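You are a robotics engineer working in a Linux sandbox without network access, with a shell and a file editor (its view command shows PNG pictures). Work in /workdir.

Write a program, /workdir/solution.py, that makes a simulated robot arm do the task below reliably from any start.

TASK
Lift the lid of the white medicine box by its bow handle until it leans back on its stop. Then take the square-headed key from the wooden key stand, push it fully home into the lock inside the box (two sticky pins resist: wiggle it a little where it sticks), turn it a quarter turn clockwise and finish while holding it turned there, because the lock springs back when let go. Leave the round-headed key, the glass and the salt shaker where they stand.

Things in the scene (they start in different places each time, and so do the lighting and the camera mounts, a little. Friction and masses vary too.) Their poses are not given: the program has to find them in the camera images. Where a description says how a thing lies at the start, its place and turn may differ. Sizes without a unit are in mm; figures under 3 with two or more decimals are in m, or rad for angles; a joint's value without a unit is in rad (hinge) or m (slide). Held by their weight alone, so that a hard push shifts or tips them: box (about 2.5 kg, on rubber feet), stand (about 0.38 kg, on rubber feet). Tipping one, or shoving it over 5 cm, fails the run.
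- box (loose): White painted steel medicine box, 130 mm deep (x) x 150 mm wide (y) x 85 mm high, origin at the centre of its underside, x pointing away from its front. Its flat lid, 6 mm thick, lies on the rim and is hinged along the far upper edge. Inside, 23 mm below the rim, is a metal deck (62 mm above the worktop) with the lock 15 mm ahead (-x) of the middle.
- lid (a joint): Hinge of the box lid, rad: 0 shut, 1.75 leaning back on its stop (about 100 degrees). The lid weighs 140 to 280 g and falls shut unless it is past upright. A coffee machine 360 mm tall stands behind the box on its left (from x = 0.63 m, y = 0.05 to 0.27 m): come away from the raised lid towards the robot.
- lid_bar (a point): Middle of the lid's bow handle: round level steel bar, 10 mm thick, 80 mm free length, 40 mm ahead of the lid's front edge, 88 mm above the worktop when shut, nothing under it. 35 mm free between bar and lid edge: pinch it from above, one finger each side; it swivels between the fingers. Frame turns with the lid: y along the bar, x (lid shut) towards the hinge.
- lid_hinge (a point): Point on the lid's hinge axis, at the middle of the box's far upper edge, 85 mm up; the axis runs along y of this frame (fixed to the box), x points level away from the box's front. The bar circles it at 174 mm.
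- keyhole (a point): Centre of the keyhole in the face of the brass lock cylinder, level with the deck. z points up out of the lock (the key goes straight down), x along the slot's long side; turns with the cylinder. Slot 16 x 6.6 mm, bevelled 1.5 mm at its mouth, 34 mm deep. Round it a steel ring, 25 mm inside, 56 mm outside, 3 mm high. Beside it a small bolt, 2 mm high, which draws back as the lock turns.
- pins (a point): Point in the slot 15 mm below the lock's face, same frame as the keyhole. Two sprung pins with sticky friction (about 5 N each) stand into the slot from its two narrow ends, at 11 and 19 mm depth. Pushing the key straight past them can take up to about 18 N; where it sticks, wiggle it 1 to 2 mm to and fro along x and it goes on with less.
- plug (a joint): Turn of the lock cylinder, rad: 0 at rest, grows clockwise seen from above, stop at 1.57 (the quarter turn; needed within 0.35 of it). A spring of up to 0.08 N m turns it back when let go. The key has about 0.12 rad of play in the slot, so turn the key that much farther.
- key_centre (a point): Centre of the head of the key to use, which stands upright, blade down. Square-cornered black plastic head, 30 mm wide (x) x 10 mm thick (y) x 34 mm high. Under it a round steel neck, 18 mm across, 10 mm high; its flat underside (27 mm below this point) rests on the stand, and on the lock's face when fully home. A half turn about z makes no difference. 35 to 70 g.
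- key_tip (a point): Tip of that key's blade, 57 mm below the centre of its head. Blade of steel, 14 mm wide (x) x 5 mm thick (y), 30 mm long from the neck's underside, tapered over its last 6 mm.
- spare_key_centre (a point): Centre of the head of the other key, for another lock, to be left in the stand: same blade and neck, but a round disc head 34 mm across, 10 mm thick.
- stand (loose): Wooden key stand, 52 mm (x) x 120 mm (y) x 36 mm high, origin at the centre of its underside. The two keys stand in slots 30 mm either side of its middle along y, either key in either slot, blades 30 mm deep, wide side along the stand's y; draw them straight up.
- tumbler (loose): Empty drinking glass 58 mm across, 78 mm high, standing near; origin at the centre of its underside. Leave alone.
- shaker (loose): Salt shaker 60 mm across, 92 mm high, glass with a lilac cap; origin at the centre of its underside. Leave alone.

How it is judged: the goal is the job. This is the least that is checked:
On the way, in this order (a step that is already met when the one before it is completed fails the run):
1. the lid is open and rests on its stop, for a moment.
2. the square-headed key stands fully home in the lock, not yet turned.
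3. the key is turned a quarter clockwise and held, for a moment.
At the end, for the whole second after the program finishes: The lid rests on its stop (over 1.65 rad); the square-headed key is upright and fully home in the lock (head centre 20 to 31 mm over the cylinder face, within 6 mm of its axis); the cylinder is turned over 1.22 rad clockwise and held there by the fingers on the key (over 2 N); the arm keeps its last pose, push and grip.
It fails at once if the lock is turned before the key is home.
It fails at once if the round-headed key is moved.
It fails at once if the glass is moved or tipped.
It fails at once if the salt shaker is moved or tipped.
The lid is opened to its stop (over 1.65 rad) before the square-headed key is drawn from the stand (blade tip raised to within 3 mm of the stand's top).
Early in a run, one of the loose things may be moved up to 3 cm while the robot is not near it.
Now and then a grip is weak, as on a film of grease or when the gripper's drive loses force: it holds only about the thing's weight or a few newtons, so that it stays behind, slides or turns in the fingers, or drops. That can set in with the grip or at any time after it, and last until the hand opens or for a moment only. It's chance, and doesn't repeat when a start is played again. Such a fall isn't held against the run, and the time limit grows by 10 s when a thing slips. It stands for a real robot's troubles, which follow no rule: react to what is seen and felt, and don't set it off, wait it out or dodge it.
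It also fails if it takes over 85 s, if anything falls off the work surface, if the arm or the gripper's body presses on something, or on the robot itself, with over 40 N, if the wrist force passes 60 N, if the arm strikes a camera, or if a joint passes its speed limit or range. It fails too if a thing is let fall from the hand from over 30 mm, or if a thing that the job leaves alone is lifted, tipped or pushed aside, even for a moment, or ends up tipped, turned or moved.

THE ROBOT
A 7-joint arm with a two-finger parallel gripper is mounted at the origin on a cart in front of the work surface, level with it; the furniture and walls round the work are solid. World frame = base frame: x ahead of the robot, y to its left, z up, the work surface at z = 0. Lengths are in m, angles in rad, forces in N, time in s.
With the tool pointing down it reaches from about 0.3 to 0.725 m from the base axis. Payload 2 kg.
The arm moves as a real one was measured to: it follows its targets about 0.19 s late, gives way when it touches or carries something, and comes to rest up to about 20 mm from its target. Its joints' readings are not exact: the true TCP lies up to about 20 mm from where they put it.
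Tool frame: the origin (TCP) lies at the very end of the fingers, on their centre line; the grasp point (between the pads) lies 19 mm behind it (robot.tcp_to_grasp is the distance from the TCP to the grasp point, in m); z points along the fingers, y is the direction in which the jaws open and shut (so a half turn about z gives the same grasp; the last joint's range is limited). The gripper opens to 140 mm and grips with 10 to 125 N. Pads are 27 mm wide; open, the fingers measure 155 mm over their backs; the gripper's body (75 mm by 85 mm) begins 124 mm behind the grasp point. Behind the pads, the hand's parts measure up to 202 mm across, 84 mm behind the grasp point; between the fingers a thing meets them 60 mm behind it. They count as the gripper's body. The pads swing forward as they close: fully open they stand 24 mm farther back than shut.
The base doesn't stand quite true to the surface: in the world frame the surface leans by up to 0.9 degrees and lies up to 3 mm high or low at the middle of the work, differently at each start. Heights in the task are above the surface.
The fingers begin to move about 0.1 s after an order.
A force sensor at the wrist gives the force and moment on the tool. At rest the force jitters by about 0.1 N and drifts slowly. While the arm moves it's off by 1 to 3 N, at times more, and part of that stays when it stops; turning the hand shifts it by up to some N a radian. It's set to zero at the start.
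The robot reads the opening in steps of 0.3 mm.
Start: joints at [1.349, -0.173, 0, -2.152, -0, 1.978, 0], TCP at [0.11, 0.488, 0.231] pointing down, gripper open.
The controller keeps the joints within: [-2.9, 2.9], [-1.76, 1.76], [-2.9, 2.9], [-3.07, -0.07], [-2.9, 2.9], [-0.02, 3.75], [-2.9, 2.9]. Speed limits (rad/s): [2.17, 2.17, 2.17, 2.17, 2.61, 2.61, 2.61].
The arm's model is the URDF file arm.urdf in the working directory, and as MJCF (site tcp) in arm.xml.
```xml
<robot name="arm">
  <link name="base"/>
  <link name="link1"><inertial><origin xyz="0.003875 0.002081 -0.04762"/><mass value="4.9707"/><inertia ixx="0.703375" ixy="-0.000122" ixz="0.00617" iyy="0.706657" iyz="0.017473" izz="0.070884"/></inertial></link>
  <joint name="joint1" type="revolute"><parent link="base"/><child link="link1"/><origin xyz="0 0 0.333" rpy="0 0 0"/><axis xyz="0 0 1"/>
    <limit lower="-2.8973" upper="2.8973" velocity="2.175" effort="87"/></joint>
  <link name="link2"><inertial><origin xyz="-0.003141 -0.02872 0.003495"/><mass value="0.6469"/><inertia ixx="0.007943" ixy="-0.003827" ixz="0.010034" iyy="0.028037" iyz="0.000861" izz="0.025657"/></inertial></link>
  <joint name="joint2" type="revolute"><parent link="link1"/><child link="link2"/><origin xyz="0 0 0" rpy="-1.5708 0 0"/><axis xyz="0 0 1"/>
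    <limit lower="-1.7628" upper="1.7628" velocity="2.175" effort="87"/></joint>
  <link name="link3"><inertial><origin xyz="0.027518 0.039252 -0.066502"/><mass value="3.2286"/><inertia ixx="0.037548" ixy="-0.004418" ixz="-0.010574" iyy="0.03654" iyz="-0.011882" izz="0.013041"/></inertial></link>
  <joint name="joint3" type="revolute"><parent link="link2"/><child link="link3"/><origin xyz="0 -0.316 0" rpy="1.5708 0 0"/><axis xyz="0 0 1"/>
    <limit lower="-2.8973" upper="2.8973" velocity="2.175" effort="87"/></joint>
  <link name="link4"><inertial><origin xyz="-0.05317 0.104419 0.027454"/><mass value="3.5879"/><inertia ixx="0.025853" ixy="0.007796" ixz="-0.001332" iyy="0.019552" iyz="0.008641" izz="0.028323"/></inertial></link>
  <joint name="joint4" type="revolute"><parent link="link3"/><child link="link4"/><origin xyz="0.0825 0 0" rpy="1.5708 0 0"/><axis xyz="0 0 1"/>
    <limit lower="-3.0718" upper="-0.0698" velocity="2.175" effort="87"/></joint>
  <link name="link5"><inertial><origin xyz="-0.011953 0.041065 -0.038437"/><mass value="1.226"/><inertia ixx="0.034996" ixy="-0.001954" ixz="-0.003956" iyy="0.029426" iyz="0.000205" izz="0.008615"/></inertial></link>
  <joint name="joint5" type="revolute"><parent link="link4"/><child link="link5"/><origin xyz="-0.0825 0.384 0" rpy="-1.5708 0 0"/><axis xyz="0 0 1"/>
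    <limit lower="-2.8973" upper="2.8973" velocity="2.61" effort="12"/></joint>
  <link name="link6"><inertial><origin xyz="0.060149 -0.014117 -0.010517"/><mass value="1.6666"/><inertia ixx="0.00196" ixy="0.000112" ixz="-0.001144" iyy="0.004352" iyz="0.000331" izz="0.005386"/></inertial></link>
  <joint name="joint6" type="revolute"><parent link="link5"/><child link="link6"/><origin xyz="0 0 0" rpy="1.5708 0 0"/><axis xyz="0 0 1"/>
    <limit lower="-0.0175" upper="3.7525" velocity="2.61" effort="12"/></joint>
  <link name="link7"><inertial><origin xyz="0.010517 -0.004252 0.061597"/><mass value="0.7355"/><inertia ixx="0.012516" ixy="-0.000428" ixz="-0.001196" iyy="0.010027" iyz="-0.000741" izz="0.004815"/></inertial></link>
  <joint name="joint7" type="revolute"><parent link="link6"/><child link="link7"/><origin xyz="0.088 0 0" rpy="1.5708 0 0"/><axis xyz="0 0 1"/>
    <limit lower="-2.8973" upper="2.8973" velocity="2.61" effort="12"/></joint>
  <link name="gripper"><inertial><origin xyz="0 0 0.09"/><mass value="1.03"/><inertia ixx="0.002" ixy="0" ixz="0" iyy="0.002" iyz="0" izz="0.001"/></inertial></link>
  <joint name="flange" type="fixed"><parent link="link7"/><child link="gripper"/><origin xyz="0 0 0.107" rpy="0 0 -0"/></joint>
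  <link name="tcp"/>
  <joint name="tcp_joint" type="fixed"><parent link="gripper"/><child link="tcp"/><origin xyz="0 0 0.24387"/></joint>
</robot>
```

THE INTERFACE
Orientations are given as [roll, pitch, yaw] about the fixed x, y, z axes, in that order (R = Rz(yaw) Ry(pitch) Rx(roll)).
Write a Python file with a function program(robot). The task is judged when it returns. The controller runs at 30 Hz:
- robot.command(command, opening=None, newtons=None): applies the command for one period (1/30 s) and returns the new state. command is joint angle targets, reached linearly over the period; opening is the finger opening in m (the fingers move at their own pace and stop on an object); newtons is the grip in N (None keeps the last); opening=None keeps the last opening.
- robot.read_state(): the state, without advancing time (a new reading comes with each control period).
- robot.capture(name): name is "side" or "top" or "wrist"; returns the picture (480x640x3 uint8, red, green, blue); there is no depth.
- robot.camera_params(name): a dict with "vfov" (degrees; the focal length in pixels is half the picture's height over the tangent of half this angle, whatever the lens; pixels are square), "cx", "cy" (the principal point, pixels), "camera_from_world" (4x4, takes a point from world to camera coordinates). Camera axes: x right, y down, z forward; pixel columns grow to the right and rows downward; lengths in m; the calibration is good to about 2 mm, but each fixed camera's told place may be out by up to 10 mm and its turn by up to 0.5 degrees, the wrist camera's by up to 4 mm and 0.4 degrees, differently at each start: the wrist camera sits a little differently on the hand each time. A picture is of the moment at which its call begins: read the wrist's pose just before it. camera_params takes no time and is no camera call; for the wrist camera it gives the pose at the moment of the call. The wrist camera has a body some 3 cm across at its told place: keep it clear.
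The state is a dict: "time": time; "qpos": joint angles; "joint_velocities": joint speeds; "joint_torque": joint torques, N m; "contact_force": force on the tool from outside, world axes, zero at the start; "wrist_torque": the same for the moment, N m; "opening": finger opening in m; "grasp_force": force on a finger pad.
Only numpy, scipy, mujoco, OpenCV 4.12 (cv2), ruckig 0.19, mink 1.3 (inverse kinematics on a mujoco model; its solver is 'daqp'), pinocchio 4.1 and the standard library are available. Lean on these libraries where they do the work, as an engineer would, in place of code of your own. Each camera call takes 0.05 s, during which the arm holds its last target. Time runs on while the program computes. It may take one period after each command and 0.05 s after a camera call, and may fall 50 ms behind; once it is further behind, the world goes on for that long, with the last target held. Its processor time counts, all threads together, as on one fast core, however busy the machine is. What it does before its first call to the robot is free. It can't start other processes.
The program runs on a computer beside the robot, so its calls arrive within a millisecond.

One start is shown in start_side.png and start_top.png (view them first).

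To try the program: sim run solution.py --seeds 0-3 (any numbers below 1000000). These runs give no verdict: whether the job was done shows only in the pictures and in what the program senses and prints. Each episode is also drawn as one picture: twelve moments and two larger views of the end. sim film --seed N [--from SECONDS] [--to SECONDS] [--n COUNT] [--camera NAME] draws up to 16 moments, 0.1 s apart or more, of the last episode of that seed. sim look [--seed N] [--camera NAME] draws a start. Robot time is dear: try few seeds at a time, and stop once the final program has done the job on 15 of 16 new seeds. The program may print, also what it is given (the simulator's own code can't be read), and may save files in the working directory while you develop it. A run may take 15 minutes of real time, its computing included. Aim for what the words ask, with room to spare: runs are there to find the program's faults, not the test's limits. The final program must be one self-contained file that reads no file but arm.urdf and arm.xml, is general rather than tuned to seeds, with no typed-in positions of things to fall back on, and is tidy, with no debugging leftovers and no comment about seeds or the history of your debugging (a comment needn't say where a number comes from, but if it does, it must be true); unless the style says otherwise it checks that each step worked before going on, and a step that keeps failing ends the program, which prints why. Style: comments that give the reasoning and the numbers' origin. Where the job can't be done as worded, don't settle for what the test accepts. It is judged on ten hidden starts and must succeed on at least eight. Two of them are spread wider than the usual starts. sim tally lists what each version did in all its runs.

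```bash
cd /workdir; ls -la; cat arm.xml; sim --help; nproc
```

View /workdir/start_side.png

View /workdir/start_top.png

```text
total 904
drwxr-xr-x  3 agent agent   4096 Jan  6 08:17 .
drwxr-xr-x 23 root  root    4096 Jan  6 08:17 ..
-rw-r--r--  1 agent agent   3564 Jan  1  1970 arm.urdf
-rw-r--r--  1 agent agent   2537 Jan  1  1970 arm.xml
drwxr-xr-x  2 agent agent   4096 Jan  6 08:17 pics
-rw-r--r--  1 agent agent 519452 Jan  1  1970 start_side.png
-rw-r--r--  1 agent agent 384482 Jan  1  1970 start_top.png
<mujoco model="arm">
  <compiler angle="radian" eulerseq="XYZ"/>
  <worldbody>
    <body name="link1" pos="0 0 0.333" euler="0 0 0">
      <joint name="joint1" axis="0 0 1" range="-2.8973 2.8973" armature="0.0796"/>
      <inertial pos="0.003875 0.002081 -0.04762" mass="4.9707" fullinertia="0.703375 0.706657 0.070884 -0.000122 0.00617 0.017473"/>
      <body name="link2" pos="0 0 0" euler="-1.5708 0 0">
        <joint name="joint2" axis="0 0 1" range="-1.7628 1.7628" armature="0.0638"/>
        <inertial pos="-0.003141 -0.02872 0.003495" mass="0.6469" fullinertia="0.007943 0.028037 0.025657 -0.003827 0.010034 0.000861"/>
        <body name="link3" pos="0 -0.316 0" euler="1.5708 0 0">
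          <joint name="joint3" axis="0 0 1" range="-2.8973 2.8973" armature="0.0486"/>
          <inertial pos="0.027518 0.039252 -0.066502" mass="3.2286" fullinertia="0.037548 0.03654 0.013041 -0.004418 -0.010574 -0.011882"/>
          <body name="link4" pos="0.0825 0 0" euler="1.5708 0 0">
            <joint name="joint4" axis="0 0 1" range="-3.0718 -0.0698" armature="0.003"/>
            <inertial pos="-0.05317 0.104419 0.027454" mass="3.5879" fullinertia="0.025853 0.019552 0.028323 0.007796 -0.001332 0.008641"/>
            <body name="link5" pos="-0.0825 0.384 0" euler="-1.5708 0 0">
              <joint name="joint5" axis="0 0 1" range="-2.8973 2.8973" armature="0.0366"/>
              <inertial pos="-0.011953 0.041065 -0.038437" mass="1.226" fullinertia="0.034996 0.029426 0.008615 -0.001954 -0.003956 0.000205"/>
              <body name="link6" pos="0 0 0" euler="1.5708 0 0">
                <joint name="joint6" axis="0 0 1" range="-0.0175 3.7525" armature="0.018"/>
                <inertial pos="0.060149 -0.014117 -0.010517" mass="1.6666" fullinertia="0.00196 0.004352 0.005386 0.000112 -0.001144 0.000331"/>
                <body name="link7" pos="0.088 0 0" euler="1.5708 0 0">
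                  <joint name="joint7" axis="0 0 1" range="-2.8973 2.8973" armature="0.0182"/>
                  <inertial pos="0.010517 -0.004252 0.061597" mass="0.7355" fullinertia="0.012516 0.010027 0.004815 -0.000428 -0.001196 -0.000741"/>
                  <body name="gripper" pos="0 0 0.107" euler="0 0 -0">
                    <inertial pos="0 0 0.090" mass="1.03" diaginertia="0.002 0.002 0.001"/>
                    <site name="tcp" pos="0 0 0.24387"/>
                  </body>
                </body>
              </body>
            </body>
          </body>
        </body>
      </body>
    </body>
  </worldbody>
</mujoco>usage: sim [-h] {run,look,film,tally} ...

positional arguments:
  {run,look,film,tally}

options:
  -h, --help            show this help message and exit
4
```

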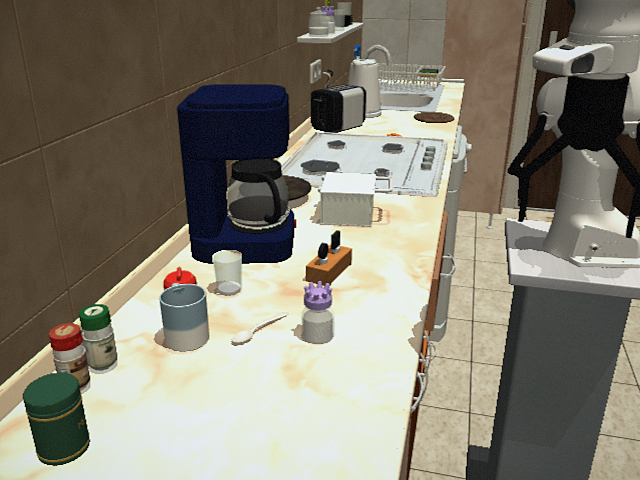

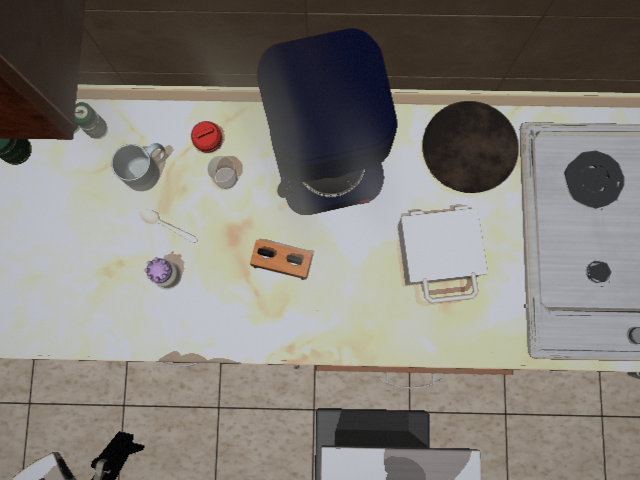

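```bash
cd /workdir; sim run --help; sim look --help; sim film --help; sim tally; ls pics; for s in 1 2 3; do time sim look --seed $s; done; python -c "import matplotlib; print('mpl')"; python -V
```

```text
usage: sim run [-h] [--seeds SEEDS] [--film] program

positional arguments:
  program

options:
  -h, --help     show this help message and exit
  --seeds SEEDS
  --film
usage: sim look [-h] [--seed SEED] [--camera CAMERA]

options:
  -h, --help       show this help message and exit
  --seed SEED
  --camera CAMERA
usage: sim film [-h] [--seed SEED] [--from START] [--to STOP] [--n N]
                [--camera CAMERA]

options:
  -h, --help       show this help message and exit
  --seed SEED
  --from START
  --to STOP
  --n N
  --camera CAMERA
no runs yet
picture: /workdir/pics/look_1.png
picture: /workdir/pics/look_2.png
picture: /workdir/pics/look_3.png
Python 3.13.15

real	0m4.463s
user	0m0.023s
sys	0m0.011s

real	0m2.709s
user	0m0.021s
sys	0m0.012s

real	0m2.699s
user	0m0.027s
sys	0m0.004s
Traceback (most recent call last):
  File "<string>", line 1, in <module>
    import matplotlib; print('mpl')
    ^^^^^^^^^^^^^^^^^
ModuleNotFoundError: No module named 'matplotlib'
```

View /workdir/pics/look_1.png

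View /workdir/pics/look_2.png

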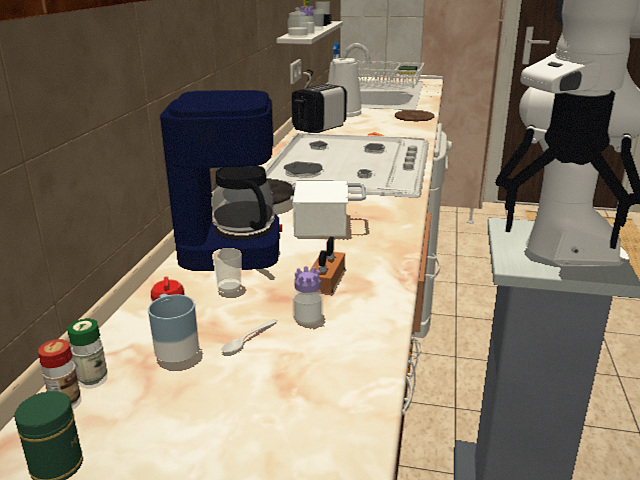

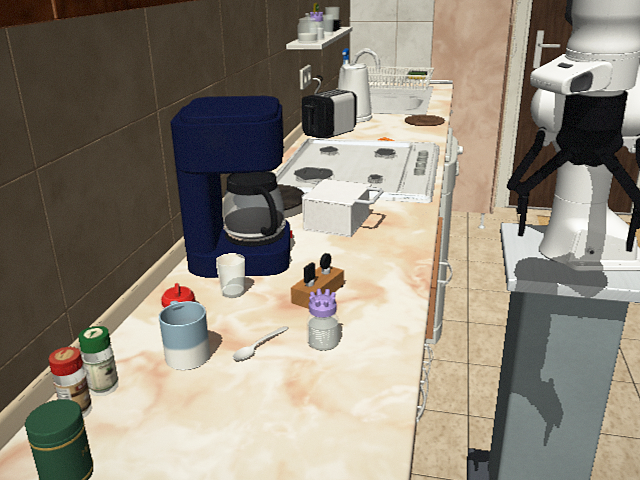

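```bash
cd /workdir; mkdir -p data; for s in 0 1 2 3 4 5 6 7 8 9 10 11; do sim look --seed $s --camera top >/dev/null; ls -t pics | head -1; cp pics/$(ls -t pics | head -1) data/looktop_$s.png; done
python -c "
import cv2,numpy as np
ims=[cv2.imread(f'data/looktop_{s}.png')[60:400,120:600] for s in range(12)]
cv2.imwrite('m.png',np.vstack([np.hstack(ims[i*3:i*3+3]) for i in range(4)]))"
cat > p0.py <<'E'
import numpy as np, cv2
def program(robot):
    np.set_printoptions(precision=4,suppress=True)
    print(robot.read_state(), robot.tcp_to_grasp, [a for a in dir(robot) if not a.startswith('_')])
    for c in ('side','top','wrist'):
        print(c, robot.camera_params(c))
        cv2.imwrite(f'data/p0_{c}.png', robot.capture(c)[:,:,::-1])
E
sim run p0.py --seeds 0
```

View /workdir/m.png

View /workdir/data/p0_wrist.png

```text
look_4.png
look_5.png
look_6.png
look_7.png
look_8.png
look_9.png
look_10.png
look_11.png
look_12.png
look_13.png
look_14.png
look_15.png
seed 0: ran (1.45 s)
  peaks (forces smoothed over 0.04 s; joint_speed as a share of its limit): {'wrist_N': 0.04, 'joint_speed': 0.0}
  printed:
    {'time': 0.0, 'qpos': array([ 1.349 , -0.1666,  0.    , -2.1511, -0.    ,  1.9783,  0.    ]), 'joint_velocities': array([-0.0037, -0.0017, -0.0031, -0.0006,  0.0014,  0.0063,  0.0005]), 'joint_torque': array([ -0.0829, -27.0642,  -0.2415,  24.3155,   0.6386,   2.6343,
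             0.0154]), 'contact_force': array([0., 0., 0.]), 'wrist_torque': array([-0.0016, -0.001 , -0.0024]), 'grasp_force': 0.0, 'opening': 0.14007} 0.0188 ['Unreachable', 'camera_params', 'capture', 'command', 'read_state', 'tcp_to_grasp']
    side {'vfov': 43.571595548140024, 'cx': 315.05352412152234, 'cy': 228.7014364764536, 'camera_from_world': array([[-0.9739, -0.2268, -0.0122,  0.5734],
           [-0.0802,  0.3936, -0.9158,  0.0507],
           [ 0.2125, -0.8909, -0.4015,  1.3932],
           [ 0.    ,  0.    ,  0.    ,  1.    ]])}
    top {'vfov': 39.65158728763179, 'cx': 316.22024587138924, 'cy': 236.5906318148634, 'camera_from_world': array([[-0.0003, -1.    , -0.0063,  0.191 ],
           [-0.9825,  0.0014, -0.1862,  0.576 ],
           [ 0.1862,  0.0061, -0.9825,  1.2905],
           [ 0.    ,  0.    ,  0.    ,  1.    ]])}
    wrist {'vfov': 58.6305465243135, 'cx': 315.72745677855204, 'cy': 233.1695554974419, 'camera_from_world': array([[-0.9758,  0.2187,  0.0007,  0.0103],
           [ 0.2141,  0.9546,  0.2073, -0.5153],
           [ 0.0447,  0.2025, -0.9783,  0.3526],
           [ 0.    ,  0.    ,  0.    ,  1.    ]])}
1 run
```

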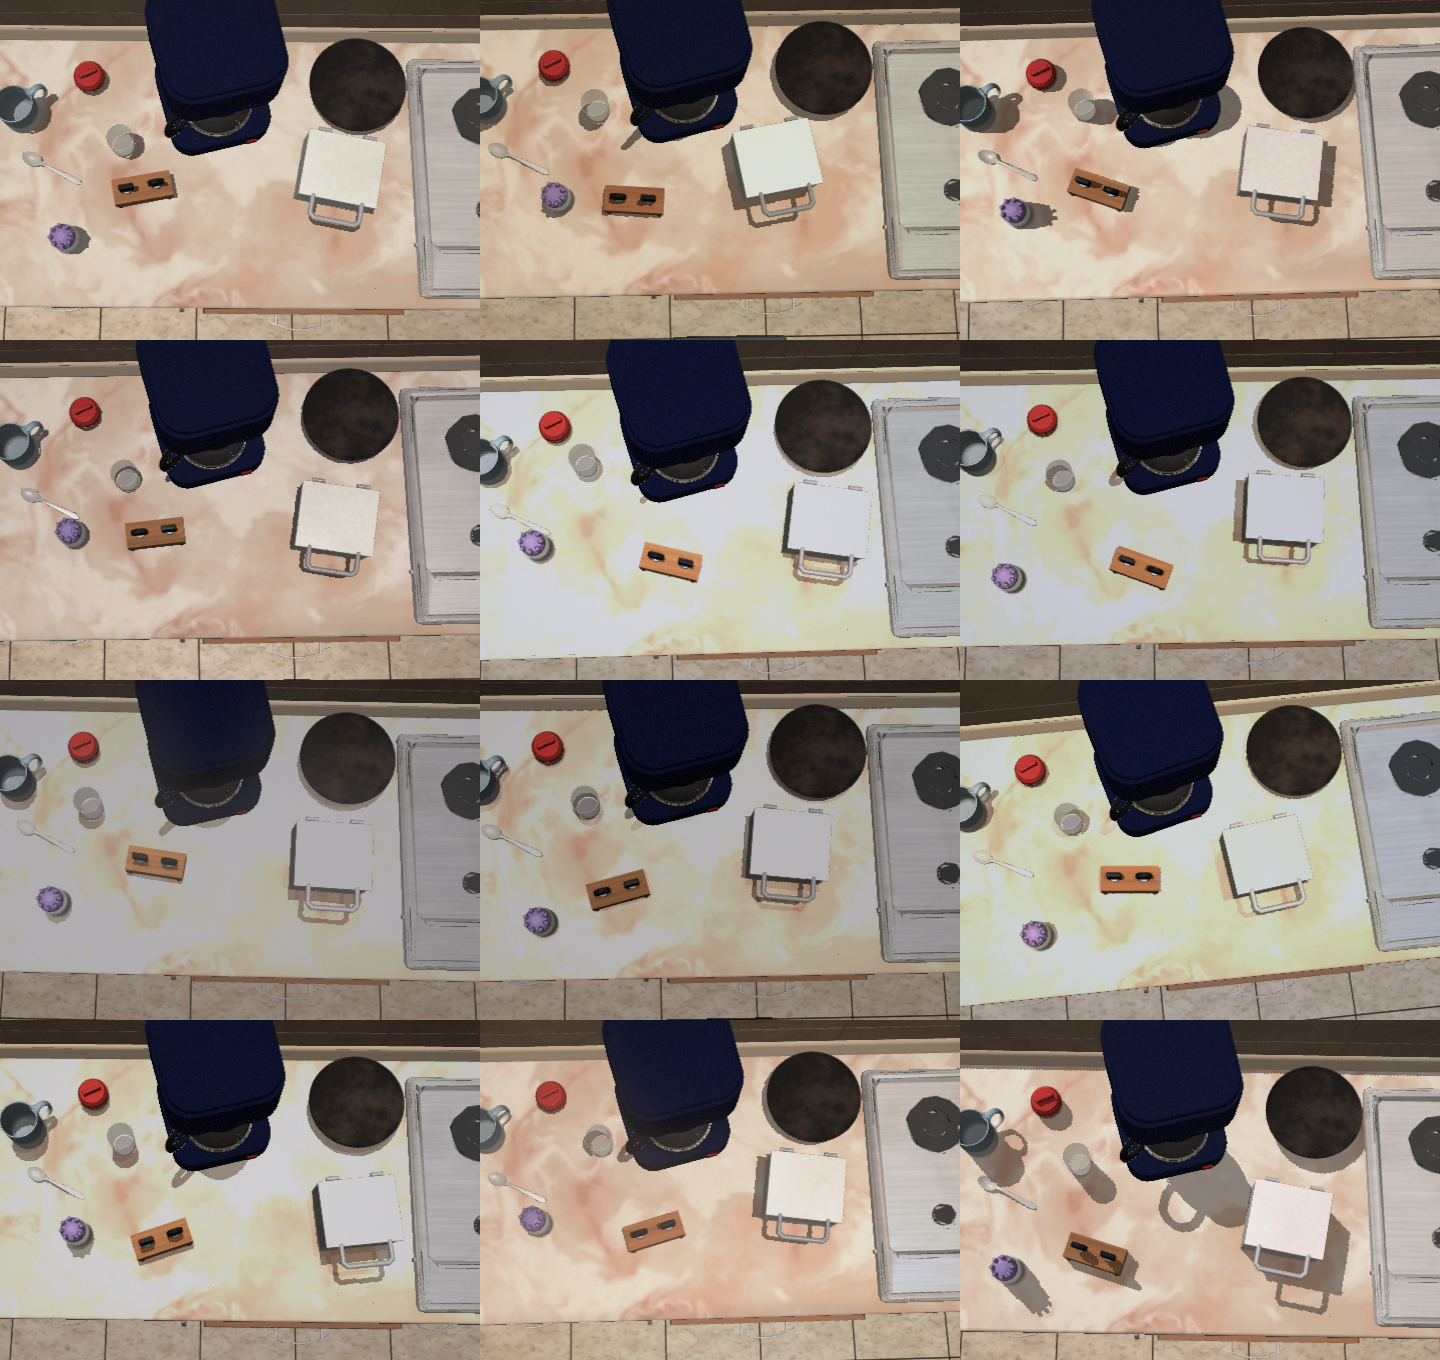

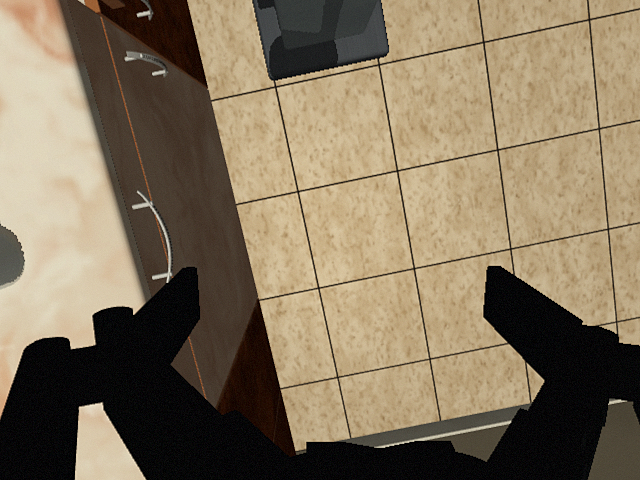

